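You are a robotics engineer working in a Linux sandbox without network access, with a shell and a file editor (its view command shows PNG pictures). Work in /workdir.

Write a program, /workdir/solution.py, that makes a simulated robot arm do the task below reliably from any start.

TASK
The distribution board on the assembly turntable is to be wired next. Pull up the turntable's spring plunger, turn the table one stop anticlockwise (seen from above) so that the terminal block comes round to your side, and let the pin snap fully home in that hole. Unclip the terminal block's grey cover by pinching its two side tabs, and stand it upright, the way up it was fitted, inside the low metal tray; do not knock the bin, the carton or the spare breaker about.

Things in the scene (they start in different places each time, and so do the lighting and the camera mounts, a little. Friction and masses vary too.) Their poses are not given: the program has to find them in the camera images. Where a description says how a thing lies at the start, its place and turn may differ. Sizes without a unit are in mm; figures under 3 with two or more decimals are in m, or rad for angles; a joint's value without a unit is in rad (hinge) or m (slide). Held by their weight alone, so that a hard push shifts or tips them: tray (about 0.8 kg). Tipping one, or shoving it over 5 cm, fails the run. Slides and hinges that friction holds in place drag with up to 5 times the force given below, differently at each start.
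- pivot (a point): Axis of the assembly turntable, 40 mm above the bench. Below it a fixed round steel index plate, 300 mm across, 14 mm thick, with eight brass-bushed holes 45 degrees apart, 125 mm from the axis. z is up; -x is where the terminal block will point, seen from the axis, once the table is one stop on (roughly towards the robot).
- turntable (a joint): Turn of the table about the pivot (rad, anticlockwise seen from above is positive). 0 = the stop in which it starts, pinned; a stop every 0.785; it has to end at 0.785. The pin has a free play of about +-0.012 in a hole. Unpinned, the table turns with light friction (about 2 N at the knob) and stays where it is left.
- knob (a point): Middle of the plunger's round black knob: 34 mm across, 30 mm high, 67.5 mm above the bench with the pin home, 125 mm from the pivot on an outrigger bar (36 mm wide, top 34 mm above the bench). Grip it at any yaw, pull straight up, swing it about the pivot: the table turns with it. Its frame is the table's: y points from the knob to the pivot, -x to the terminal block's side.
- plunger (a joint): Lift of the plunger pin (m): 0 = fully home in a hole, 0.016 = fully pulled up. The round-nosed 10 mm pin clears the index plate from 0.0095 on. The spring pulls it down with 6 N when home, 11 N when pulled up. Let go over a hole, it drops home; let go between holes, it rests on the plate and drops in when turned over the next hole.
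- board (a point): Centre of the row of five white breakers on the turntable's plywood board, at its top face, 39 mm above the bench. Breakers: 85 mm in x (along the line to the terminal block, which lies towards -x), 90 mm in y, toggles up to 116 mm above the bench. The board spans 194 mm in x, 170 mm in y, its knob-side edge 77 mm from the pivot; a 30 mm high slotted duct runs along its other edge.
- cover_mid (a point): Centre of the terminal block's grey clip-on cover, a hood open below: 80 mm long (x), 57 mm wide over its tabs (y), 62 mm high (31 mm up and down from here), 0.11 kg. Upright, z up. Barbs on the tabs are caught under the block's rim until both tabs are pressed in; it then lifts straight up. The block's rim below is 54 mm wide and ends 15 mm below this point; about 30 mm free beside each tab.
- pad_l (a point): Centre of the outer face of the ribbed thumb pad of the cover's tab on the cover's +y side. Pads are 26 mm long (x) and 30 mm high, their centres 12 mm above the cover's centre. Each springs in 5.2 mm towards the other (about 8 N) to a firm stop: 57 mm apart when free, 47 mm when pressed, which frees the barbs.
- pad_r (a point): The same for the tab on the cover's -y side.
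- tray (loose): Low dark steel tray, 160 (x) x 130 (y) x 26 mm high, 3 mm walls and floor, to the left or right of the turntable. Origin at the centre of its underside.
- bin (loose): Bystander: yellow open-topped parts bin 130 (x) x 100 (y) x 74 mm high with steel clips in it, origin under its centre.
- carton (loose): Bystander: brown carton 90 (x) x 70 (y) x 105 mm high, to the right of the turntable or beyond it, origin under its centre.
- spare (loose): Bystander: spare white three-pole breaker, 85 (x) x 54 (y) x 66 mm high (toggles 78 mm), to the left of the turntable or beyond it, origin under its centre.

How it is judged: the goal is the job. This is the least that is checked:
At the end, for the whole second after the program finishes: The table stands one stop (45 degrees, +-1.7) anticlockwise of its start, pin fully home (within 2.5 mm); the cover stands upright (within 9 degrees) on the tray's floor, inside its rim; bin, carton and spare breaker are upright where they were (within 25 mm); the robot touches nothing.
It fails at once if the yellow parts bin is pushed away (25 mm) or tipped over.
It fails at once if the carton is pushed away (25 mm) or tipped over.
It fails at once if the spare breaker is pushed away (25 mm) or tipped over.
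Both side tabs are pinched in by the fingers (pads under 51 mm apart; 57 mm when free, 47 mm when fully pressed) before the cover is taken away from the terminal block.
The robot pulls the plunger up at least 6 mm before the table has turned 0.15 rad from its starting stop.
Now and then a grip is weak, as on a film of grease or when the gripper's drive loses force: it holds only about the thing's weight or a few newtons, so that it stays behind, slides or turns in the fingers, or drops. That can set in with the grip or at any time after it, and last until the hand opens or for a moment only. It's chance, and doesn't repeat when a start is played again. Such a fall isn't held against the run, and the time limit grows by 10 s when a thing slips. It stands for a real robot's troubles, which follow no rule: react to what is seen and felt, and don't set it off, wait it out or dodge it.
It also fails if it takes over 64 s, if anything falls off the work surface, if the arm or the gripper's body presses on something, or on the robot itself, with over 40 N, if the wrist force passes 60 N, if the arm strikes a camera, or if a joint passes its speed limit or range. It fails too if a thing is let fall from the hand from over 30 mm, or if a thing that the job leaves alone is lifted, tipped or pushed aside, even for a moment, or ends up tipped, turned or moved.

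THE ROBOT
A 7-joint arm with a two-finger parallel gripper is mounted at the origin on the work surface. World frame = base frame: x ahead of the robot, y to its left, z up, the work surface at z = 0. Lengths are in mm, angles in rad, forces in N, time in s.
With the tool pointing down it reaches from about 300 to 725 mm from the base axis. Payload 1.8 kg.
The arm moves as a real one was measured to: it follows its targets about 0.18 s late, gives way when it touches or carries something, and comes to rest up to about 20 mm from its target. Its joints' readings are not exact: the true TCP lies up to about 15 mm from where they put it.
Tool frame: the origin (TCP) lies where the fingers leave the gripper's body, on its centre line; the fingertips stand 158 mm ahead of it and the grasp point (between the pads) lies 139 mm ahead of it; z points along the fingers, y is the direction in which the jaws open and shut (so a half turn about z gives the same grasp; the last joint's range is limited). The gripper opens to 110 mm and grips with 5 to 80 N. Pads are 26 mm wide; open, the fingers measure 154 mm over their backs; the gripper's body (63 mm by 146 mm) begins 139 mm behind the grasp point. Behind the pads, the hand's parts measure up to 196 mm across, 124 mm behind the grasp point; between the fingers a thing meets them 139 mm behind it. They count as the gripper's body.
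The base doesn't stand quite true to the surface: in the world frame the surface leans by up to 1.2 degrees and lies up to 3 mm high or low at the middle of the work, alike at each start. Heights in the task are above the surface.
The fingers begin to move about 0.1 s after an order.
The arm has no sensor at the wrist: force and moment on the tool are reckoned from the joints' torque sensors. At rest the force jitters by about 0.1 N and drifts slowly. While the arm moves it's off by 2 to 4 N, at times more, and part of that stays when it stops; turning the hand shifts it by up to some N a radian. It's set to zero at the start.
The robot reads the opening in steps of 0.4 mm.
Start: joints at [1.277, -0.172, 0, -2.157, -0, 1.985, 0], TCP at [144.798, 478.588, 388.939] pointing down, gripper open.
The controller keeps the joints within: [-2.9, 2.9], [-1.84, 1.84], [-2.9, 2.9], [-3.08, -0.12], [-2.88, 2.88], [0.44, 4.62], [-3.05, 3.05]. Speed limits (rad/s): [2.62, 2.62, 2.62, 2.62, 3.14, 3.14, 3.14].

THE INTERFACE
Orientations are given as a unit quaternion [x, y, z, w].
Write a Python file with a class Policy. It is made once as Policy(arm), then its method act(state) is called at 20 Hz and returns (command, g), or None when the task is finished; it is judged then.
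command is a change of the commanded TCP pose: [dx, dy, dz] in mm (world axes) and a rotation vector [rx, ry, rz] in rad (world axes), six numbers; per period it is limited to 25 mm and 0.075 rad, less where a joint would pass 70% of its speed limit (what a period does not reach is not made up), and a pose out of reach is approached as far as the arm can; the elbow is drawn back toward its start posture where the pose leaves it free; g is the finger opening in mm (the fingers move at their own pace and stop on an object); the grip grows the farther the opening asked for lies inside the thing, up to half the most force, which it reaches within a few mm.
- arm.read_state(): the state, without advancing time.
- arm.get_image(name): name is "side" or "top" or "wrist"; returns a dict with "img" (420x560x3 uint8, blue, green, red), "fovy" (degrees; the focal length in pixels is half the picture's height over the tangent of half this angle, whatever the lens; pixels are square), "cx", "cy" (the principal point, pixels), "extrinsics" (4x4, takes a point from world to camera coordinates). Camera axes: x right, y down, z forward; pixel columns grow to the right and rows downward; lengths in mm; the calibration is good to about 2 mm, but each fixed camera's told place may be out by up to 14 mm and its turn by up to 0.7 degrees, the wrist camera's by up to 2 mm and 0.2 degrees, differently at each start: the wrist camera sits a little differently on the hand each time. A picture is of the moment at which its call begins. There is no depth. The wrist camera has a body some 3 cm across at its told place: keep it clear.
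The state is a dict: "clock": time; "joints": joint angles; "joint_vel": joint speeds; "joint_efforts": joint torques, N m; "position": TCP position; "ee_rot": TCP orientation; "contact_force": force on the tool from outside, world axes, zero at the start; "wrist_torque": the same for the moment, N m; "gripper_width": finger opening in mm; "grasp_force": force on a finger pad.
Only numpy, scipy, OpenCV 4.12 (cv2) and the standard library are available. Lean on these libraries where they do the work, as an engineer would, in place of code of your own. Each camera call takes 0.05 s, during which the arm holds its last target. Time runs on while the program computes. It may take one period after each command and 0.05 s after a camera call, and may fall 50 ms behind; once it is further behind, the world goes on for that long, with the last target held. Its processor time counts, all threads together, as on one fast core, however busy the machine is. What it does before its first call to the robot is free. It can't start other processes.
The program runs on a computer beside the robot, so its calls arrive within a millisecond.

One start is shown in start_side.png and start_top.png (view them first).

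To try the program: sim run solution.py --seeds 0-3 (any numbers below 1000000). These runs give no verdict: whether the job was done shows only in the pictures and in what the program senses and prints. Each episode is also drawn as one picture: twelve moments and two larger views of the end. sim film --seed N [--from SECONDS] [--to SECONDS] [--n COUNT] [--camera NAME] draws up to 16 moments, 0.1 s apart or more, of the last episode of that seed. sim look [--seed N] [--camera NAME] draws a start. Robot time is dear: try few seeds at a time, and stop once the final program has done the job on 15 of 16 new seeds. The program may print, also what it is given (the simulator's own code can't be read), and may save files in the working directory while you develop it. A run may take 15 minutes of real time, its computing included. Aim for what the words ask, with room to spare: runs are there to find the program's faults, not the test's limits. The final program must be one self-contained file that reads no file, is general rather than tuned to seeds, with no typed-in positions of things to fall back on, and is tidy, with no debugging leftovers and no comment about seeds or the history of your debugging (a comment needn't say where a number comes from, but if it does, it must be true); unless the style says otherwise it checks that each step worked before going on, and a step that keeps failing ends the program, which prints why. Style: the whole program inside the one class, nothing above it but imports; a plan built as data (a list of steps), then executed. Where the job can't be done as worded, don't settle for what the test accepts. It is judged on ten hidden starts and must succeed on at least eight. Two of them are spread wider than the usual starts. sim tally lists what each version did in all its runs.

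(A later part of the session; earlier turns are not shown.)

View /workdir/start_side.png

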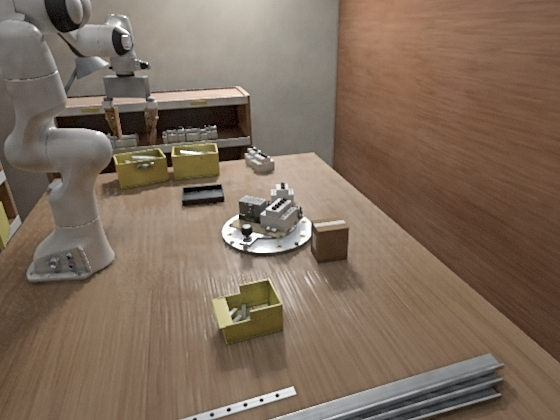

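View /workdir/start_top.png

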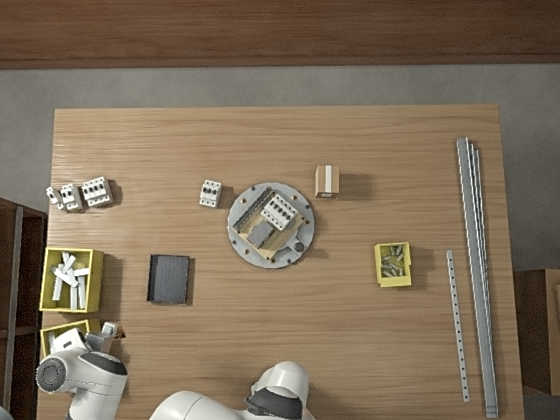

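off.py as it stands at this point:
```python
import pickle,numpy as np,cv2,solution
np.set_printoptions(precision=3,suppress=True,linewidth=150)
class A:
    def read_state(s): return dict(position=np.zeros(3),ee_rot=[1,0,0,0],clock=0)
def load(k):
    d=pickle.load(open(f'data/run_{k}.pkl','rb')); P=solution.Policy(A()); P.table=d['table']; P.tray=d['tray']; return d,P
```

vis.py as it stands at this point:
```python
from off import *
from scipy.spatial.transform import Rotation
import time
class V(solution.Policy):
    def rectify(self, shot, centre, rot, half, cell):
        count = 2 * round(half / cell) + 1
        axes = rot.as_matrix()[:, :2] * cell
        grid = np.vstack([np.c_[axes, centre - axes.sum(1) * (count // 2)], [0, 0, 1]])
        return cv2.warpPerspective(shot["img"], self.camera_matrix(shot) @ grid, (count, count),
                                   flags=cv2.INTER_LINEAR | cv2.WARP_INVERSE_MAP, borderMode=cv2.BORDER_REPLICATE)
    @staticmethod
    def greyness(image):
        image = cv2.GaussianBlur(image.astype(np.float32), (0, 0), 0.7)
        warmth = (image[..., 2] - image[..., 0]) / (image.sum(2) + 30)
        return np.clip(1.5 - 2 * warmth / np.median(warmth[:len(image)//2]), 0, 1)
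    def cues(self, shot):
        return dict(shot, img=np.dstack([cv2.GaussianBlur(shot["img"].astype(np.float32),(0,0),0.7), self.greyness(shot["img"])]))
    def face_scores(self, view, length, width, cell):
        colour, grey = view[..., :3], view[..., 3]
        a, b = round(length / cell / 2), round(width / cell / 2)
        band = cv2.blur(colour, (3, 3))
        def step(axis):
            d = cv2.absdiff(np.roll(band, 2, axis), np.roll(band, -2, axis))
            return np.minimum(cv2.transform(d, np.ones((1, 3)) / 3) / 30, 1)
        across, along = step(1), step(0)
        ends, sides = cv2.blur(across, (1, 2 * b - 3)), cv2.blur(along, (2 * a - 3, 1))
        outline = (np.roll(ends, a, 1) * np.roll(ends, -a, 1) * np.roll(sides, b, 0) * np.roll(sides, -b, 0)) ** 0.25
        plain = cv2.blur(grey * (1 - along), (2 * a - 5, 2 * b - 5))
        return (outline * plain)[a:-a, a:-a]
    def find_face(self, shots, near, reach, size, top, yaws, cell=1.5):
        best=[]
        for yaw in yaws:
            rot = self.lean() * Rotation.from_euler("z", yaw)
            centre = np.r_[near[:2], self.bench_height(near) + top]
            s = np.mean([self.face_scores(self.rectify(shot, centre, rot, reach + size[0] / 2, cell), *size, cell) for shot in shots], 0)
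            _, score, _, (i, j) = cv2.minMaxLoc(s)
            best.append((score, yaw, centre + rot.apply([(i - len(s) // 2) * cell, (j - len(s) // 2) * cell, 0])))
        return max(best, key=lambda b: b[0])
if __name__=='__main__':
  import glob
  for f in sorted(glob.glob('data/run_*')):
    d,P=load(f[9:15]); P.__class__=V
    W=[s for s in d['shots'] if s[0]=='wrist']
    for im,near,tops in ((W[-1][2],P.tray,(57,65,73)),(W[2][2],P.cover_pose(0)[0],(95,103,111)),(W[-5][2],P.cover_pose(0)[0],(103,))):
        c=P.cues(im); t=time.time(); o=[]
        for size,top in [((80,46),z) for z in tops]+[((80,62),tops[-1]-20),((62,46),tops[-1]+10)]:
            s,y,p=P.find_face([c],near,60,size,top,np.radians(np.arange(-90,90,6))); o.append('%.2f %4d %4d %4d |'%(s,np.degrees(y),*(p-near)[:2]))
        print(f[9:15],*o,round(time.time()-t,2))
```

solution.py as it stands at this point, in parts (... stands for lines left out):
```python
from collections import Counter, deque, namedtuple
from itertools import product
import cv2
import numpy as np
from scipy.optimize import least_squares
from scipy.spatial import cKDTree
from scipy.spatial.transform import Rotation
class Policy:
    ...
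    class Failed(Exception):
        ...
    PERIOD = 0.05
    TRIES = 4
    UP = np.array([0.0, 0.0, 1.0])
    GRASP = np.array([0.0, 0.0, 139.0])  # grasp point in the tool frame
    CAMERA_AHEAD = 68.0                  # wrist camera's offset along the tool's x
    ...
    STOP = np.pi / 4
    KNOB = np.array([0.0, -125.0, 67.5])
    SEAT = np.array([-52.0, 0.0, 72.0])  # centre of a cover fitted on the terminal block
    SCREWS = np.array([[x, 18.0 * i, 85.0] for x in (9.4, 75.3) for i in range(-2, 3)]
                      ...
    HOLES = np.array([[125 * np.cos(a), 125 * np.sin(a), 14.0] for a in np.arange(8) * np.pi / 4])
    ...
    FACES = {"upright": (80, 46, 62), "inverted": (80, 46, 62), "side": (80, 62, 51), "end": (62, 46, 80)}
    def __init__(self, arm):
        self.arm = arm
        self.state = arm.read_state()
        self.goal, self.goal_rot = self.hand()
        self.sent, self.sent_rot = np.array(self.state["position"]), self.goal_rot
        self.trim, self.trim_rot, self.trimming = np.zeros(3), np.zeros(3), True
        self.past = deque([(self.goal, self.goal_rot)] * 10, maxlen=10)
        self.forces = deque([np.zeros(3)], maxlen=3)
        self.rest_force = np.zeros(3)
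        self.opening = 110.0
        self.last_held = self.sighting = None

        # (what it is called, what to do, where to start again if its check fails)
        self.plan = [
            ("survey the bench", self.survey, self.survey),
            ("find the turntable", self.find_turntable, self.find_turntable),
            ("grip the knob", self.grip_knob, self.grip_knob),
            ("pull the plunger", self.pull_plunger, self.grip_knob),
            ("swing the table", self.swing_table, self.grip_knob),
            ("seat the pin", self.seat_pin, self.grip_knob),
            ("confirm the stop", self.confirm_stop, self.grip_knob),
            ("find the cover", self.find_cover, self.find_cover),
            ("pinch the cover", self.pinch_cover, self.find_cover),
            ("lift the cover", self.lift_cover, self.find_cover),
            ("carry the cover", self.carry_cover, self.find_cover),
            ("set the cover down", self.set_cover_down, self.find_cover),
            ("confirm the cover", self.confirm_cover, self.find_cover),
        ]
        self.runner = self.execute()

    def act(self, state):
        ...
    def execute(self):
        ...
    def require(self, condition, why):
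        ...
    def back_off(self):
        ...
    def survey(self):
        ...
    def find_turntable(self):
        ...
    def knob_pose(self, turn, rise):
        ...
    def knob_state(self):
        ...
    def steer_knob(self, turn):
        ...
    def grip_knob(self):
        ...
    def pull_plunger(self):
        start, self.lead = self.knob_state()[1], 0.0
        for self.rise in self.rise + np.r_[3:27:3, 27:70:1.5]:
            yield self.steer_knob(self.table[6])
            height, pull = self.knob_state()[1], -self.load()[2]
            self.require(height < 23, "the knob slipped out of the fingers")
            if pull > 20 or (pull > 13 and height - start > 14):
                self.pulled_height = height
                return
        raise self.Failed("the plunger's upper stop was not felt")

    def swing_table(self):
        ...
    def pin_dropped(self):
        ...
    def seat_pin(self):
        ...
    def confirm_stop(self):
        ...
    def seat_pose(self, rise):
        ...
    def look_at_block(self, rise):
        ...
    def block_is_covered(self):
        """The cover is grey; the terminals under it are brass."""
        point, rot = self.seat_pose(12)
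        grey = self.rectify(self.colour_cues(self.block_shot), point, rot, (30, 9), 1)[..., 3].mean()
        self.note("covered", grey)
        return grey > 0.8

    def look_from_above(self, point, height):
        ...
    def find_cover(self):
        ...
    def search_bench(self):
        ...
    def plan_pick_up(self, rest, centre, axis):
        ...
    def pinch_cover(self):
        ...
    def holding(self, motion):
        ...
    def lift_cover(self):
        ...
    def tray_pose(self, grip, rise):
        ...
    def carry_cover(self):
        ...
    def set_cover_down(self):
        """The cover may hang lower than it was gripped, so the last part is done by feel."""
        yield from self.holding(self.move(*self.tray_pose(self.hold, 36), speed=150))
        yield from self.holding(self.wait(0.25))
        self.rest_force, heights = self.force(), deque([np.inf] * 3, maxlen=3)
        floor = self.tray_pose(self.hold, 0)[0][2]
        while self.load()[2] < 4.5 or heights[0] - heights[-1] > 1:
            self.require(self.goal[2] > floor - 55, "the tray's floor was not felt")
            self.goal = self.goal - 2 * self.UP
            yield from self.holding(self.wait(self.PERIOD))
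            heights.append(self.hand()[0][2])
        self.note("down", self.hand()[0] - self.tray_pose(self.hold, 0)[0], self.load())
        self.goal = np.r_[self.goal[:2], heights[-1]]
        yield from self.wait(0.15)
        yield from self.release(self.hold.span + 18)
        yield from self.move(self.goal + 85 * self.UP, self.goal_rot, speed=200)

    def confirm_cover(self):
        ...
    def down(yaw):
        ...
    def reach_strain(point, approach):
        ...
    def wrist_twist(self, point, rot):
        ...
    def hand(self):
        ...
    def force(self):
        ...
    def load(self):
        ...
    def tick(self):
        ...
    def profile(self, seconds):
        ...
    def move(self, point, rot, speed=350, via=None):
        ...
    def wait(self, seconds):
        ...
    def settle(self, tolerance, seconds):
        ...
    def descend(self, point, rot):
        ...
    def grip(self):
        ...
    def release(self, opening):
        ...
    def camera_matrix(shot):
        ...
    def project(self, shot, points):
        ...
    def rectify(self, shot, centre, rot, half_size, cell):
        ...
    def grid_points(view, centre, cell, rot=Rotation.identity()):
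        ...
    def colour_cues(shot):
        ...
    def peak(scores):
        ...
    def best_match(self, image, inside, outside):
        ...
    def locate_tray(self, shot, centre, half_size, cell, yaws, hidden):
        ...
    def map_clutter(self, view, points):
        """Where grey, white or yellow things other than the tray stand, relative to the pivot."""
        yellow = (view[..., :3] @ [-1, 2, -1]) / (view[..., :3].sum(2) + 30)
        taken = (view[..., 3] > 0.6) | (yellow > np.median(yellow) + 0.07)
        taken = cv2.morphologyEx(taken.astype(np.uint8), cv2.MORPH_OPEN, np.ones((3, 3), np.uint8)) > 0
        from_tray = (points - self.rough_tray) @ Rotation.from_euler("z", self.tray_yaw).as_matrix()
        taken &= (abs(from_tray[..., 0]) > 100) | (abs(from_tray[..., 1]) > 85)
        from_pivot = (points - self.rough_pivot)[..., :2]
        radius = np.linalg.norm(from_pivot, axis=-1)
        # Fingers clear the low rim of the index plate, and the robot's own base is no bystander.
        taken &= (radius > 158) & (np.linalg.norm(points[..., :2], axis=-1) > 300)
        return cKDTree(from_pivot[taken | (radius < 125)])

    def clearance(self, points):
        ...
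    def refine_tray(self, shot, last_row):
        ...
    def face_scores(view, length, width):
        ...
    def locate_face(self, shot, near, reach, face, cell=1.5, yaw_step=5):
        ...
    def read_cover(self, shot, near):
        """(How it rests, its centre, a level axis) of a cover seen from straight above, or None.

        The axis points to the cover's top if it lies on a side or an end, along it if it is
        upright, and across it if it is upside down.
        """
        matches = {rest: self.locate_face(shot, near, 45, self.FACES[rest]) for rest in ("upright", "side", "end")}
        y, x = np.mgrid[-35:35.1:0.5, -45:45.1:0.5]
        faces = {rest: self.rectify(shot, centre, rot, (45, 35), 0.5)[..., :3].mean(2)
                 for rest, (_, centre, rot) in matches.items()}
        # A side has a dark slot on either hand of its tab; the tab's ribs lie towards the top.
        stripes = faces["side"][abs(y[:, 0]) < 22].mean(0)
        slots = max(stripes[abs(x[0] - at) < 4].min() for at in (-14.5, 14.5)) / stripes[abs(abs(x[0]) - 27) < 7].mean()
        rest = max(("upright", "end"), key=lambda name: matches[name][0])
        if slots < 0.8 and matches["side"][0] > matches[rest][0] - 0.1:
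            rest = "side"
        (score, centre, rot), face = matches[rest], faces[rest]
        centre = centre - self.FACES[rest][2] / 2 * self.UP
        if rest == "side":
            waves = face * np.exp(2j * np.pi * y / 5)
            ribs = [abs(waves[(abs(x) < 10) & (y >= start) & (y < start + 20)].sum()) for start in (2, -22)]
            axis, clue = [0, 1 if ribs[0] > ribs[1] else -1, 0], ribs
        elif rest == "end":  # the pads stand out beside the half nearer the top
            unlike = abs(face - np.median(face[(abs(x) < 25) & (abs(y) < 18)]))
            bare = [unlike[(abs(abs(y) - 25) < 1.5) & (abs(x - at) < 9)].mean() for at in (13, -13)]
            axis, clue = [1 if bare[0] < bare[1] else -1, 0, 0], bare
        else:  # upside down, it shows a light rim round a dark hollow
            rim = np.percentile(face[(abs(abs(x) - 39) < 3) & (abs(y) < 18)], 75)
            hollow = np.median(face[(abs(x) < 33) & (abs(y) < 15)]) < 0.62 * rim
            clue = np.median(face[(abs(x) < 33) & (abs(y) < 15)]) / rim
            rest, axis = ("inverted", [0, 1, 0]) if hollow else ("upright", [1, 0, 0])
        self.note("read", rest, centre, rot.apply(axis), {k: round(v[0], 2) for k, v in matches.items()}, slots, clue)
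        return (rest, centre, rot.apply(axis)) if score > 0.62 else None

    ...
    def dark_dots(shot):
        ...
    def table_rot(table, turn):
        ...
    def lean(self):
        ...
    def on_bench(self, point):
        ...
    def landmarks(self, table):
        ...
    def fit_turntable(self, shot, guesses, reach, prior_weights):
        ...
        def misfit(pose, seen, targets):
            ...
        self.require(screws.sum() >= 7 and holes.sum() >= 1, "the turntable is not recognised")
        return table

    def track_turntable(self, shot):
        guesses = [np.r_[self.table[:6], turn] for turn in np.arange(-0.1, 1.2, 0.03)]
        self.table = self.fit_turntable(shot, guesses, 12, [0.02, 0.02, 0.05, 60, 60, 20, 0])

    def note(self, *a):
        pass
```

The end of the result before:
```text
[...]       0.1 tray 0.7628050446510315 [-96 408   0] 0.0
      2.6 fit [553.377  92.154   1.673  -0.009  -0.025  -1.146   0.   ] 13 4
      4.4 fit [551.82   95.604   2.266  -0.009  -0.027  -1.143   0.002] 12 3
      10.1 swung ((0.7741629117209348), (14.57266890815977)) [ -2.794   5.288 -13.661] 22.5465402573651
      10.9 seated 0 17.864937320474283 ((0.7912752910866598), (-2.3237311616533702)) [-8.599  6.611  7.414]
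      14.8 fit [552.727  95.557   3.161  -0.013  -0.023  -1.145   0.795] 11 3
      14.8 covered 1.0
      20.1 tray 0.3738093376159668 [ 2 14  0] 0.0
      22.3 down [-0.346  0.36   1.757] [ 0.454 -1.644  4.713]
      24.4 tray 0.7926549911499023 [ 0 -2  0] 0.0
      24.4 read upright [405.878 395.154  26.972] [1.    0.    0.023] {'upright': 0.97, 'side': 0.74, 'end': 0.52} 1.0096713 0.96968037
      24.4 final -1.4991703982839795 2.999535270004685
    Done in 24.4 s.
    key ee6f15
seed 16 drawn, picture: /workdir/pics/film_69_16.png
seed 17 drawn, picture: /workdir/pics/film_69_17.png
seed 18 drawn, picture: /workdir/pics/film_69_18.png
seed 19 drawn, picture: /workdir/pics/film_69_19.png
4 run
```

```bash
cd /workdir; cp solution.py solution_notes.py; python3 - <<'E'
import re
s=open('solution.py').read()
def rep(a,b):
    global s
    assert s.count(a)==1,(s.count(a),a); s=s.replace(a,b)
rep('''
    def note(self, *a):
        pass
''','')
s=re.sub(r'\n *self\.note\(.*','',s)
rep("axis, clue = [0, 1 if ribs[0] > ribs[1] else -1, 0], ribs","axis = [0, 1 if ribs[0] > ribs[1] else -1, 0]")
rep("axis, clue = [1 if bare[0] < bare[1] else -1, 0, 0], bare","axis = [1 if bare[0] < bare[1] else -1, 0, 0]")
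s=re.sub(r'\n *clue = .*','',s)
rep('''        for self.rise in self.rise + np.r_[3:27:3, 27:70:1.5]:
''','''        for step in [3.0] * 9 + [1.5] * 28:
            self.rise += step
''')
rep("while self.load()[2] < 4.5 or","while self.load()[2] < 6 or")
rep('''        grey = self.rectify(self.colour_cues(self.block_shot), point, rot, (30, 9), 1)[..., 3].mean()
        return grey > 0.8''','''        return self.rectify(self.colour_cues(self.block_shot), point, rot, (30, 9), 1)[..., 3].mean() > 0.6''')
rep('''        self.last_held = self.sighting = None
''','''
        # What is learnt as the job goes on.
        self.rough_pivot = self.rough_tray = self.clutter = None  # from the top camera
        self.table = self.tray = self.tray_yaw = self.block_shot = None
        self.rise = self.lead = self.pulled_height = 0.0          # while holding the knob
        self.hold = self.on_block = self.last_held = self.sighting = None  # about the cover
''')
rep('''        stripes = faces["side"][abs(y[:, 0]) < 22].mean(0)
        slots = max(stripes[abs(x[0] - at) < 4].min() for at in (-14.5, 14.5)) / stripes[abs(abs(x[0]) - 27) < 7].mean()
''','''        stripes = faces["side"][abs(y[:, 0]) < 22].mean(0)
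        slots = max(stripes[abs(x[0] - at) < 4].min() for at in (-14.5, 14.5))
        walls = stripes[abs(abs(x[0]) - 27) < 7].mean()
''')
rep("if slots < 0.8 and","if slots < 0.8 * walls and")
rep("# Fingers clear the low rim of the index plate, and the robot's own base is no bystander.","# Fingers clear the low rim of the index plate, and the robot itself is no bystander.")
open('solution.py','w').write(s)
E
cat solution.py; awk 'length>120' solution.py; python3 - <<'E'
from off import *
import glob
o=[]
for f in glob.glob('data/run_*'):
    d,P=load(f[9:15]); im=d['shots'][1][2]; P.table[6]=0
    p,r=P.seat_pose(31); v=P.rectify(P.colour_cues(im),p,r,(30,15),1); o.append(((v[...,2]-v[...,0])/(v[...,:3].sum(2)+30)).mean())
print(np.sort(o))
E
```

```text
from collections import Counter, deque, namedtuple
from itertools import product

import cv2
import numpy as np
from scipy.optimize import least_squares
from scipy.spatial import cKDTree
from scipy.spatial.transform import Rotation


class Policy:
    """Indexes the turntable by one stop, then moves the terminal block's cover into the tray.

    The top camera gives rough places. Whatever is touched is located again with the wrist
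    camera from close by, so that errors in the joint readings cancel. Lengths are in mm.
    """

    class Failed(Exception):
        """A step did not have the effect it should have."""

    # A grip on the cover: hand pose, width between the fingers, whether the hand leans, the hand's pose
    # relative to the spot where the cover is put down, and the cover's yaw in the tray.
    Grip = namedtuple("Grip", "point rot span tipped offset tilt yaw")

    PERIOD = 0.05
    TRIES = 4
    UP = np.array([0.0, 0.0, 1.0])
    GRASP = np.array([0.0, 0.0, 139.0])  # grasp point in the tool frame
    CAMERA_AHEAD = 68.0                  # wrist camera's offset along the tool's x

    # The turntable in its own frame: origin on the bench under the pivot, y from knob to pivot.
    STOP = np.pi / 4
    KNOB = np.array([0.0, -125.0, 67.5])
    SEAT = np.array([-52.0, 0.0, 72.0])  # centre of a cover fitted on the terminal block
    SCREWS = np.array([[x, 18.0 * i, 85.0] for x in (9.4, 75.3) for i in range(-2, 3)]
                      + [[x, y, 39.0] for x in (-95.4, 85.3) for y in (-70.4, 63.0)])
    HOLES = np.array([[125 * np.cos(a), 125 * np.sin(a), 14.0] for a in np.arange(8) * np.pi / 4])

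    # Length, width and height of the face that is uppermost, for each way the cover can rest.
    FACES = {"upright": (80, 46, 62), "inverted": (80, 46, 62), "side": (80, 62, 51), "end": (62, 46, 80)}

    def __init__(self, arm):
        self.arm = arm
        self.state = arm.read_state()
        self.goal, self.goal_rot = self.hand()
        self.sent, self.sent_rot = np.array(self.state["position"]), self.goal_rot
        self.trim, self.trim_rot, self.trimming = np.zeros(3), np.zeros(3), True
        self.past = deque([(self.goal, self.goal_rot)] * 10, maxlen=10)
        self.forces = deque([np.zeros(3)], maxlen=3)
        self.rest_force = np.zeros(3)
        self.opening = 110.0

        # What is learnt as the job goes on.
        self.rough_pivot = self.rough_tray = self.clutter = None  # from the top camera
        self.table = self.tray = self.tray_yaw = self.block_shot = None
        self.rise = self.lead = self.pulled_height = 0.0          # while holding the knob
        self.hold = self.on_block = self.last_held = self.sighting = None  # about the cover

        # (what it is called, what to do, where to start again if its check fails)
        self.plan = [
            ("survey the bench", self.survey, self.survey),
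            ("find the turntable", self.find_turntable, self.find_turntable),
            ("grip the knob", self.grip_knob, self.grip_knob),
            ("pull the plunger", self.pull_plunger, self.grip_knob),
            ("swing the table", self.swing_table, self.grip_knob),
            ("seat the pin", self.seat_pin, self.grip_knob),
            ("confirm the stop", self.confirm_stop, self.grip_knob),
            ("find the cover", self.find_cover, self.find_cover),
            ("pinch the cover", self.pinch_cover, self.find_cover),
            ("lift the cover", self.lift_cover, self.find_cover),
            ("carry the cover", self.carry_cover, self.find_cover),
            ("set the cover down", self.set_cover_down, self.find_cover),
            ("confirm the cover", self.confirm_cover, self.find_cover),
        ]
        self.runner = self.execute()

    def act(self, state):
        self.state = state
        self.forces.append(np.array(state["contact_force"]))
        return next(self.runner, None)

    def execute(self):
        actions = [action for _, action, _ in self.plan]
        failures, index = Counter(), 0
        while index < len(self.plan):
            name, action, restart = self.plan[index]
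            try:
                yield from action()
                index += 1
            except self.Failed as why:
                print(f"{self.state['clock']:.1f} s: could not {name}: {why}.")
                yield from self.back_off()
                failures[name] += 1
                if failures[name] == self.TRIES:
                    print(f"Giving up: could not {name} in {self.TRIES} tries.")
                    return
                index = actions.index(restart)
        print(f"Done in {self.state['clock']:.1f} s.")

    def require(self, condition, why):
        if not condition:
            raise self.Failed(why)

    def back_off(self):
        """Take the strain off the arm, let go, and rise clear of everything."""
        here, rot = self.hand()
        self.goal, self.goal_rot = here, rot
        yield from self.wait(0.25)
        yield from self.release(max(self.opening, min(self.state["gripper_width"] + 35, 110)))
        yield from self.move(np.r_[here[:2], max(here[2], 160)], rot, speed=200)

    # ------------------------------------------------------------------ finding the work

    def survey(self):
        yield self.tick()
        shot = self.colour_cues(self.arm.get_image("top"))
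        middle, cell = np.array([500.0, 0.0, 14.0]), 4
        view = self.rectify(shot, middle, Rotation.identity(), (380, 640), cell)
        radius = np.hypot(*np.mgrid[-45:46, -45:46] * cell)
        score, offset = self.best_match(view[..., 3], (radius > 115) & (radius < 147),
                                        (radius > 155) & (radius < 175))
        self.require(score > 0.5, "no index plate in view")
        self.rough_pivot = middle + cell * offset
        score, self.rough_tray, self.tray_yaw = self.locate_tray(
            shot, middle, (380, 640), cell, np.radians(np.arange(-90, 90, 6)),
            hidden=lambda points: np.linalg.norm(points - self.rough_pivot, axis=-1) < 155)
        self.require(score > 0.3, "no tray in view")
        self.clutter = self.map_clutter(view, self.grid_points(view, middle, cell))

    def find_turntable(self):
        rot = self.down(0.7)
        yield from self.move(self.rough_pivot + 255 * self.UP - rot.apply([100, 0, 0]), rot, speed=450)
        yield from self.wait(0.5)
        guesses = [np.r_[self.rough_pivot[:2], 0, 0, 0, yaw, 0] for yaw in np.arange(-2.0, 0.5, 0.05)]
        self.table = self.fit_turntable(self.arm.get_image("wrist"), guesses, 48, [0, 0, 0.02, 10, 10, 0, 100])
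        self.tray = self.on_bench(self.rough_tray + self.table[:3] - self.rough_pivot)

    # ------------------------------------------------------------------ indexing the table

    def knob_pose(self, turn, rise):
        """Hand pose with the jaws along the knob's path and the camera on the pivot's side."""
        rot = self.table_rot(self.table, turn)
        return self.table[:3] + rot.apply(self.KNOB + rise * self.UP), rot * self.down(np.pi / 2)

    def knob_state(self):
        """The hand's place as (turn of the table, rise above a seated knob)."""
        x, y, z = self.table_rot(self.table, 0).inv().apply(self.hand()[0] - self.table[:3])
        return np.arctan2(x, -y), z - self.KNOB[2]

    def steer_knob(self, turn):
        """Aim `self.rise` above the knob and `self.lead` ahead of it: the soft arm makes forces of both."""
        self.require(np.linalg.norm(self.load()[:2]) < 30, "the table is blocked")
        self.lead = np.clip(self.lead, -70, 70)
        point, self.goal_rot = self.knob_pose(turn, self.rise)
        self.goal = point + self.goal_rot.apply([0, self.lead, 0])
        return self.tick()

    def grip_knob(self):
        self.opening = 70
        for _ in range(2):
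            yield from self.move(*self.knob_pose(self.table[6], 85))
            yield from self.settle(3, 1.0)
            expected = self.table[6]
            self.track_turntable(self.arm.get_image("wrist"))
            if abs(self.table[6] - expected) < 0.1:
                break
        between_holes = min(abs(self.table[6]), abs(self.table[6] - self.STOP)) > 0.04
        self.rise = 7 if between_holes else -2  # a pin resting on the plate holds the knob higher
        yield from self.descend(*self.knob_pose(self.table[6], self.rise))
        yield from self.grip()
        self.require(26 < self.state["gripper_width"] < 37, "the knob is not between the fingers")

    def pull_plunger(self):
        start, self.lead = self.knob_state()[1], 0.0
        for step in [3.0] * 9 + [1.5] * 28:
            self.rise += step
            yield self.steer_knob(self.table[6])
            height, pull = self.knob_state()[1], -self.load()[2]
            self.require(height < 23, "the knob slipped out of the fingers")
            if pull > 20 or (pull > 13 and height - start > 14):
                self.pulled_height = height
                return
        raise self.Failed("the plunger's upper stop was not felt")

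    def swing_table(self):
        start = self.table[6]
        asked = deque([start] * 5, maxlen=5)  # the arm follows about four periods late
        for share in np.r_[self.profile(0.6 + 2 * abs(self.STOP - start)), np.ones(30)]:
            asked.append(start + share * (self.STOP - start))
            yield self.steer_knob(asked[-1])
            self.table[6], height = self.knob_state()
            self.lead += 15 * (asked[0] - self.table[6])
            self.pulled_height = max(self.pulled_height, height)
            self.require(-self.load()[2] > 4 and height < 25, "the knob slipped in the fingers")
            if share == 1 and abs(self.table[6] - self.STOP) < 0.012:
                break
        self.require(abs(self.table[6] - self.STOP) < 0.06, "the table stopped short of the hole")

    def pin_dropped(self):
        return self.pulled_height - self.knob_state()[1] > 14

    def seat_pin(self):
        """Lower the pin; if it lands on the plate, feel for the hole to either side."""
        start = self.rise
        for share in np.r_[self.profile(0.8), np.ones(5)]:
            self.rise = start + share * (-3 - start)
            yield self.steer_knob(self.STOP)
            if share == 1 and self.pin_dropped():
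                break
        side = np.sign(self.STOP - self.knob_state()[0])
        for _ in range(70):
            if self.pin_dropped():
                break
            miss = self.STOP - self.knob_state()[0]
            side = np.sign(miss) if abs(miss) > 0.025 else side
            self.lead += 1.5 * side
            yield self.steer_knob(self.STOP)
        self.require(self.pin_dropped(), "the pin did not snap home")
        self.table[6], self.lead = self.STOP, 0.0
        yield from self.move(*self.knob_pose(self.STOP, -2), speed=150)
        yield from self.wait(0.1)
        yield from self.release(70)
        yield from self.move(*self.knob_pose(self.STOP, 85), speed=250)

    def confirm_stop(self):
        yield from self.look_at_block(85)
        self.require(abs(self.table[6] - self.STOP) < 0.022, "the table is not at the next stop")

    # ------------------------------------------------------------------ moving the cover

    def seat_pose(self, rise):
        rot = self.table_rot(self.table, self.table[6])
        return self.table[:3] + rot.apply(self.SEAT + rise * self.UP), rot * self.down(0)

    def look_at_block(self, rise):
        self.opening = 80
        yield from self.move(*self.seat_pose(rise))
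        yield from self.settle(3, 1.0)
        self.block_shot = self.arm.get_image("wrist")
        self.track_turntable(self.block_shot)

    def block_is_covered(self):
        """The cover is grey; the terminals under it are brass."""
        point, rot = self.seat_pose(12)
        return self.rectify(self.colour_cues(self.block_shot), point, rot, (30, 9), 1)[..., 3].mean() > 0.6

    def look_from_above(self, point, height):
        """A wrist picture with the camera straight over `point`."""
        self.opening = 110
        rot = self.lean() * self.down(np.arctan2(point[1], point[0]) / 2)
        place = self.on_bench(point) + height * self.UP - rot.apply([self.CAMERA_AHEAD, 0, 0])
        radius = np.linalg.norm(place[:2])
        place[:2] *= np.clip(radius, 250, 670) / radius
        yield from self.move(place, rot)
        yield from self.wait(0.45)
        return self.colour_cues(self.arm.get_image("wrist"))

    def find_cover(self):
        """Plan the grip: on the block, or else wherever the cover has fallen."""
        first = self.last_held is None
        near_block = first or np.linalg.norm((self.last_held - self.seat_pose(0)[0])[:2]) < 70
        if near_block and not first:
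            yield from self.look_at_block(130)
        self.on_block = near_block and self.block_is_covered()
        if self.on_block:
            self.hold = self.Grip(*self.seat_pose(10), 57, False, 41 * self.UP, self.down(0), 0)
        else:
            self.require(not first, "the block has no cover")
            sighting, self.sighting = self.sighting or (yield from self.search_bench()), None
            self.hold = self.plan_pick_up(*sighting)

    def search_bench(self):
        """Look for the fallen cover, then from straight above see how it rests."""
        outward = np.r_[self.last_held[:2], 0] / np.linalg.norm(self.last_held[:2])
        for shift in (-20, -140, 100):
            spot = self.last_held + shift * outward
            shot = yield from self.look_from_above(spot, 290)
            score, centre, _ = max((self.locate_face(shot, spot, 190, face, cell=2.5, yaw_step=10)
                                    for face in set(self.FACES.values())), key=lambda match: match[0])
            if score > 0.72:
                shot = yield from self.look_from_above(centre, 180)
                found = self.read_cover(shot, centre)
                if found:
                    return found
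        raise self.Failed("it is not seen lying free on the bench or in the tray")

    def plan_pick_up(self, rest, centre, axis):
        """Choose the grip for a loose cover that leaves least to do and twists the wrist least.

        A fallen cover gets a quarter turn: it is gripped with the hand leaning 45 degrees and put
        down leaning the other way. If that is out of reach, it is first laid in the tray as it is.
        """
        up = self.lean().apply(self.UP)
        across = np.cross(up, axis)
        top = {"upright": up, "inverted": -up}.get(rest, axis)
        span = 80 if rest in ("side", "inverted") else 57
        # (what is to point up afterwards, what is to lie along the tray, height of the centre then)
        ways = [(up, across if span == 80 else axis, self.FACES[rest][2] / 2)]
        if rest == "inverted":
            ways += [(axis, across, 26), (-axis, across, 26)]
        elif rest != "upright":
            ways += [(axis, up if rest == "end" else across, 31)]
        options = []
< truncated lines 304-436 >
...         self.trim_rot += 0.13 * twist / max(1, np.linalg.norm(twist) / 0.06)
        aim_rot = Rotation.from_rotvec(self.trim_rot) * self.goal_rot
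        step = self.goal + self.trim - aim_rot.apply(self.GRASP) - self.sent
        turn = (aim_rot * self.sent_rot.inv()).as_rotvec()
        step /= max(1, np.linalg.norm(step) / 24)
        turn /= max(1, np.linalg.norm(turn) / 0.07)
        self.sent, self.sent_rot = self.sent + step, Rotation.from_rotvec(turn) * self.sent_rot
        return np.r_[step, turn], float(self.opening)

    def profile(self, seconds):
        """Shares of the way, one per period, with a smooth start and end."""
        count = max(2, int(np.ceil(seconds / self.PERIOD)))
        return 0.5 - 0.5 * np.cos(np.pi * np.arange(1, count + 1) / count)

    def move(self, point, rot, speed=350, via=None):
        """Take the goal to a pose, in a straight line or on a curve that bends towards `via`."""
        start = self.goal
        via = (start + point) / 2 if via is None else via
        length = np.linalg.norm(via - start) + np.linalg.norm(point - via)
        # Turns are measured from facing forwards, so the wrist never goes round through its limit.
        forwards = self.down(0)
        first, last = ((end * forwards.inv()).as_rotvec() for end in (self.goal_rot, rot))
        for share in self.profile(np.pi / 2 * max(length / speed, np.linalg.norm((last - first) / [0.85, 0.85, 1.3]))):
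            self.goal = (1 - share) ** 2 * start + 2 * share * (1 - share) * via + share ** 2 * point
            self.goal_rot = Rotation.from_rotvec(first + share * (last - first)) * forwards
            yield self.tick()

    def wait(self, seconds):
        for _ in range(round(seconds / self.PERIOD)):
            yield self.tick()

    def settle(self, tolerance, seconds):
        for _ in range(round(seconds / self.PERIOD)):
            before = self.hand()[0]
            yield self.tick()
            here = self.hand()[0]
            if np.linalg.norm(here - self.goal) < tolerance and np.linalg.norm(here - before) < 0.4:
                return

    def descend(self, point, rot):
        """Come down around a thing with open fingers, stopping if they land on something."""
        self.rest_force = self.force()
        for motion in (self.move(point, rot, speed=130), self.settle(1.5, 0.8)):
            for command in motion:
                yield command
                self.require(self.load()[2] < 12, "the fingers landed on something")
        self.require(np.linalg.norm(self.hand()[0] - point) < 8, "the hand did not get there")

    def grip(self):
        self.opening, self.trimming, self.rest_force = 0, False, self.force()
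        widths = []
        while len(widths) < 8 or (np.ptp(widths[-4:]) > 0.5 and len(widths) < 30):
            yield self.tick()
            widths.append(self.state["gripper_width"])

    def release(self, opening):
        self.opening = opening
        yield from self.wait(0.35)
        self.trimming = True

    # ------------------------------------------------------------------ vision

    @staticmethod
    def camera_matrix(shot):
        focal = shot["img"].shape[0] / 2 / np.tan(np.radians(shot["fovy"]) / 2)
        lens = np.array([[focal, 0, shot["cx"]], [0, focal, shot["cy"]], [0, 0, 1]])
        return lens @ np.asarray(shot["extrinsics"])[:3]

    def project(self, shot, points):
        matrix = self.camera_matrix(shot)
        pixels = points @ matrix[:, :3].T + matrix[:, 3]
        return pixels[..., :2] / pixels[..., 2:]

    def rectify(self, shot, centre, rot, half_size, cell):
        """The picture resampled on the x-y plane of `rot` around `centre`."""
        half = np.round(np.array(half_size) / cell).astype(int)
        axes = rot.as_matrix()[:, :2] * cell
        grid = np.vstack([np.c_[axes, centre - axes @ half], [0, 0, 1]])
        return cv2.warpPerspective(shot["img"], self.camera_matrix(shot) @ grid, (2 * half + 1).tolist(),
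                                   flags=cv2.INTER_LINEAR | cv2.WARP_INVERSE_MAP,
                                   borderMode=cv2.BORDER_REPLICATE)

    @staticmethod
    def grid_points(view, centre, cell, rot=Rotation.identity()):
        """The world point under each cell of a rectified view."""
        rows, columns = np.indices(view.shape[:2])
        cells = np.dstack([columns - view.shape[1] // 2, rows - view.shape[0] // 2, 0 * rows])
        return centre + cell * cells @ rot.as_matrix().T

    @staticmethod
    def colour_cues(shot):
        """The shot with a fourth channel: 1 for grey things, 0 for the wooden bench in light or shade."""
        image = cv2.GaussianBlur(shot["img"].astype(np.float32), (0, 0), 0.7)
        warmth = (image[..., 2] - image[..., 0]) / (image.sum(2) + 30)
        wood = float(np.percentile(warmth[::4, ::4], 70))
        return dict(shot, img=np.dstack([image, np.clip(1.5 - 2 * warmth / wood, 0, 1)]))

    @staticmethod
    def peak(scores):
        """The highest score and its offset, in cells, from the middle of the map."""
        _, score, _, (x, y) = cv2.minMaxLoc(scores)
        return score, np.array([x - scores.shape[1] // 2, y - scores.shape[0] // 2, 0])

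    def best_match(self, image, inside, outside):
        return self.peak(cv2.filter2D(image, -1, inside / inside.sum() - outside / outside.sum()))

    def locate_tray(self, shot, centre, half_size, cell, yaws, hidden):
        """Score, centre and yaw of the best dark grey rectangle of the tray's size."""
        view = self.rectify(shot, centre, Rotation.identity(), half_size, cell)
        light = view[..., :3].mean(2)
        dark = view[..., 3] * np.clip(3.4 - 2.2 * light / np.median(light[view[..., 3] < 0.5]), 0, 1)
        dark[hidden(self.grid_points(view, centre, cell))] = 0.3
        y, x = np.mgrid[-120:121:cell, -120:121:cell]
        matches = []
        for yaw in yaws:
            beyond = np.maximum(abs(x * np.cos(yaw) + y * np.sin(yaw)) - 80,
                                abs(y * np.cos(yaw) - x * np.sin(yaw)) - 65)
            matches.append((*self.best_match(dark, (beyond < 0) & (beyond > -20), (beyond > 0) & (beyond < 16)), yaw))
        score, offset, yaw = max(matches, key=lambda match: match[0])
        return score, centre + cell * offset, yaw

    def map_clutter(self, view, points):
        """Where grey, white or yellow things other than the tray stand, relative to the pivot."""
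        yellow = (view[..., :3] @ [-1, 2, -1]) / (view[..., :3].sum(2) + 30)
        taken = (view[..., 3] > 0.6) | (yellow > np.median(yellow) + 0.07)
        taken = cv2.morphologyEx(taken.astype(np.uint8), cv2.MORPH_OPEN, np.ones((3, 3), np.uint8)) > 0
        from_tray = (points - self.rough_tray) @ Rotation.from_euler("z", self.tray_yaw).as_matrix()
        taken &= (abs(from_tray[..., 0]) > 100) | (abs(from_tray[..., 1]) > 85)
        from_pivot = (points - self.rough_pivot)[..., :2]
        radius = np.linalg.norm(from_pivot, axis=-1)
        # Fingers clear the low rim of the index plate, and the robot itself is no bystander.
        taken &= (radius > 158) & (np.linalg.norm(points[..., :2], axis=-1) > 300)
        return cKDTree(from_pivot[taken | (radius < 125)])

    def clearance(self, points):
        return self.clutter.query(points[..., :2] - self.table[:2], distance_upper_bound=50)[0]

    def refine_tray(self, shot, last_row):
        """Update the tray's pose from the wrist picture's rows above `last_row`; tell whether it was seen."""
        score, centre, yaw = self.locate_tray(
            shot, self.tray + 26 * self.UP, (150, 150), 2, self.tray_yaw + np.radians(np.arange(-9, 10, 3)),
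            hidden=lambda points: self.project(shot, points)[..., 1] > last_row)
        seen = score > 0.12 and np.linalg.norm((centre - self.tray)[:2]) < 45
        if seen:
            self.tray, self.tray_yaw = self.on_bench(centre), yaw
        return seen

    @staticmethod
    def face_scores(view, length, width):
        """How much each place looks like a grey rectangle with an edge on all four sides."""
        smooth, weights = cv2.blur(view, (2, 2)), np.array([[1 / 100, 1 / 100, 1 / 100, 0.6]])
        edge_y, edge_x = (np.minimum(cv2.transform(cv2.absdiff(np.roll(smooth, 1, axis), np.roll(smooth, -2, axis)),
                                                   weights), 1) for axis in (0, 1))
        a, b = round(length / 2), round(width / 2)
        ends, sides = cv2.blur(edge_x, (1, 2 * b - 3)), cv2.blur(edge_y, (2 * a - 3, 1))
        outline = np.roll(ends, a, 1) * np.roll(ends, -a, 1) * np.roll(sides, b, 0) * np.roll(sides, -b, 0)
        return (np.abs(outline) ** 0.25 * cv2.blur(view[..., 3], (2 * a - 3, 2 * b - 3)))[a:-a, a:-a]

    def locate_face(self, shot, near, reach, face, cell=1.5, yaw_step=5):
        """Score, centre and orientation of the cover's uppermost face, were it resting on the bench."""
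        length, width, height = face
        centre, half = self.on_bench(near) + height * self.UP, reach + length / 2
        matches = []
        for yaw in np.radians(np.arange(-90, 90, yaw_step)):
            rot = self.lean() * Rotation.from_euler("z", yaw)
            scores = self.face_scores(self.rectify(shot, centre, rot, (half, half), cell), length / cell, width / cell)
            points = self.grid_points(scores, centre, cell, rot)
            likely = scores > 0.4
            scores[likely] *= self.clearance(points[likely]) > 22
            score, offset = self.peak(scores)
            matches.append((score, centre + rot.apply(cell * offset), rot))
        return max(matches, key=lambda match: match[0])

    def read_cover(self, shot, near):
        """(How it rests, its centre, a level axis) of a cover seen from straight above, or None.

        The axis points to the cover's top if it lies on a side or an end, along it if it is
        upright, and across it if it is upside down.
        """
        matches = {rest: self.locate_face(shot, near, 45, self.FACES[rest]) for rest in ("upright", "side", "end")}
        y, x = np.mgrid[-35:35.1:0.5, -45:45.1:0.5]
        faces = {rest: self.rectify(shot, centre, rot, (45, 35), 0.5)[..., :3].mean(2)
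                 for rest, (_, centre, rot) in matches.items()}
        # A side has a dark slot on either hand of its tab; the tab's ribs lie towards the top.
        stripes = faces["side"][abs(y[:, 0]) < 22].mean(0)
        slots = max(stripes[abs(x[0] - at) < 4].min() for at in (-14.5, 14.5))
        walls = stripes[abs(abs(x[0]) - 27) < 7].mean()
        rest = max(("upright", "end"), key=lambda name: matches[name][0])
        if slots < 0.8 * walls and matches["side"][0] > matches[rest][0] - 0.1:
            rest = "side"
        (score, centre, rot), face = matches[rest], faces[rest]
        centre = centre - self.FACES[rest][2] / 2 * self.UP
        if rest == "side":
            waves = face * np.exp(2j * np.pi * y / 5)
            ribs = [abs(waves[(abs(x) < 10) & (y >= start) & (y < start + 20)].sum()) for start in (2, -22)]
            axis = [0, 1 if ribs[0] > ribs[1] else -1, 0]
        elif rest == "end":  # the pads stand out beside the half nearer the top
            unlike = abs(face - np.median(face[(abs(x) < 25) & (abs(y) < 18)]))
            bare = [unlike[(abs(abs(y) - 25) < 1.5) & (abs(x - at) < 9)].mean() for at in (13, -13)]
            axis = [1 if bare[0] < bare[1] else -1, 0, 0]
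        else:  # upside down, it shows a light rim round a dark hollow
            rim = np.percentile(face[(abs(abs(x) - 39) < 3) & (abs(y) < 18)], 75)
            hollow = np.median(face[(abs(x) < 33) & (abs(y) < 15)]) < 0.62 * rim
            rest, axis = ("inverted", [0, 1, 0]) if hollow else ("upright", [1, 0, 0])
        return (rest, centre, rot.apply(axis)) if score > 0.62 else None

    @staticmethod
    def dark_dots(shot):
        params = cv2.SimpleBlobDetector_Params()
        params.minThreshold, params.maxThreshold, params.thresholdStep = 22, 190, 8
        params.minArea, params.maxArea, params.minDistBetweenBlobs = 30, 1200, 4
        params.filterByCircularity, params.minCircularity = True, 0.72
        params.minInertiaRatio, params.minConvexity = 0.45, 0.88
        red = cv2.resize(cv2.GaussianBlur(shot["img"][..., 2], (0, 0), 0.6), None, fx=2, fy=2)
        found = cv2.SimpleBlobDetector_create(params).detect(red)
        return (np.array([dot.pt for dot in found]).reshape(-1, 2) - 0.5) / 2

    # A turntable pose is [x, y, z, lean about x, lean about y, yaw of the first stop, turn since then].

    @staticmethod
    def table_rot(table, turn):
        return Rotation.from_rotvec([*table[3:5], 0]) * Rotation.from_euler("z", table[5] + turn)

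    def lean(self):
        return Rotation.from_rotvec([*self.table[3:5], 0])

    def on_bench(self, point):
        normal = self.lean().apply(self.UP)
        return point - self.UP * (normal @ (point - self.table[:3])) / normal[2]

    def landmarks(self, table):
        """The screws turn with the table; the holes stay with the index plate."""
        return table[:3] + np.vstack([self.table_rot(table, table[6]).apply(self.SCREWS),
                                      self.table_rot(table, 0).apply(self.HOLES)])

    def fit_turntable(self, shot, guesses, reach, prior_weights):
        """Find the guess and shift that lay the landmarks on dark dots, then refine that pose."""
        dots = self.dark_dots(shot)
        self.require(len(dots) >= 9, "too few landmarks in view")
        tree = cKDTree(dots)
        steps = np.arange(-reach, reach + 1, 4.0)
        shifts = np.array([[x, y, 0] for x in steps for y in steps])
        points = np.array([self.landmarks(guess) for guess in guesses])[:, None] + shifts[:, None]
        costs = np.minimum(tree.query(self.project(shot, points), distance_upper_bound=6)[0], 6).sum(2)
        best, shift = np.unravel_index(costs.argmin(), costs.shape)
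        table = guesses[best] + np.r_[shifts[shift], 0, 0, 0, 0]

        def misfit(pose, seen, targets):
            error = self.project(shot, self.landmarks(pose)[seen]) - targets
            return np.r_[error.ravel(), (pose - guesses[best]) * prior_weights]

        for gate in (6, 3, 1.5):
            distance, nearest = tree.query(self.project(shot, self.landmarks(table)))
            seen = distance < gate
            table = least_squares(misfit, table, args=(seen, dots[nearest[seen]]), loss="soft_l1",
                                  f_scale=0.5, x_scale=[1] * 3 + [0.01] * 4, max_nfev=8).x
        screws, holes = np.split(seen, [len(self.SCREWS)])
        self.require(screws.sum() >= 7 and holes.sum() >= 1, "the turntable is not recognised")
        return table

    def track_turntable(self, shot):
        guesses = [np.r_[self.table[:6], turn] for turn in np.arange(-0.1, 1.2, 0.03)]
        self.table = self.fit_turntable(shot, guesses, 12, [0.02, 0.02, 0.05, 60, 60, 20, 0])
[-0.016 -0.014 -0.014 -0.012 -0.011 -0.01  -0.01  -0.009 -0.008 -0.007 -0.005 -0.003 -0.002  0.001  0.004]
```

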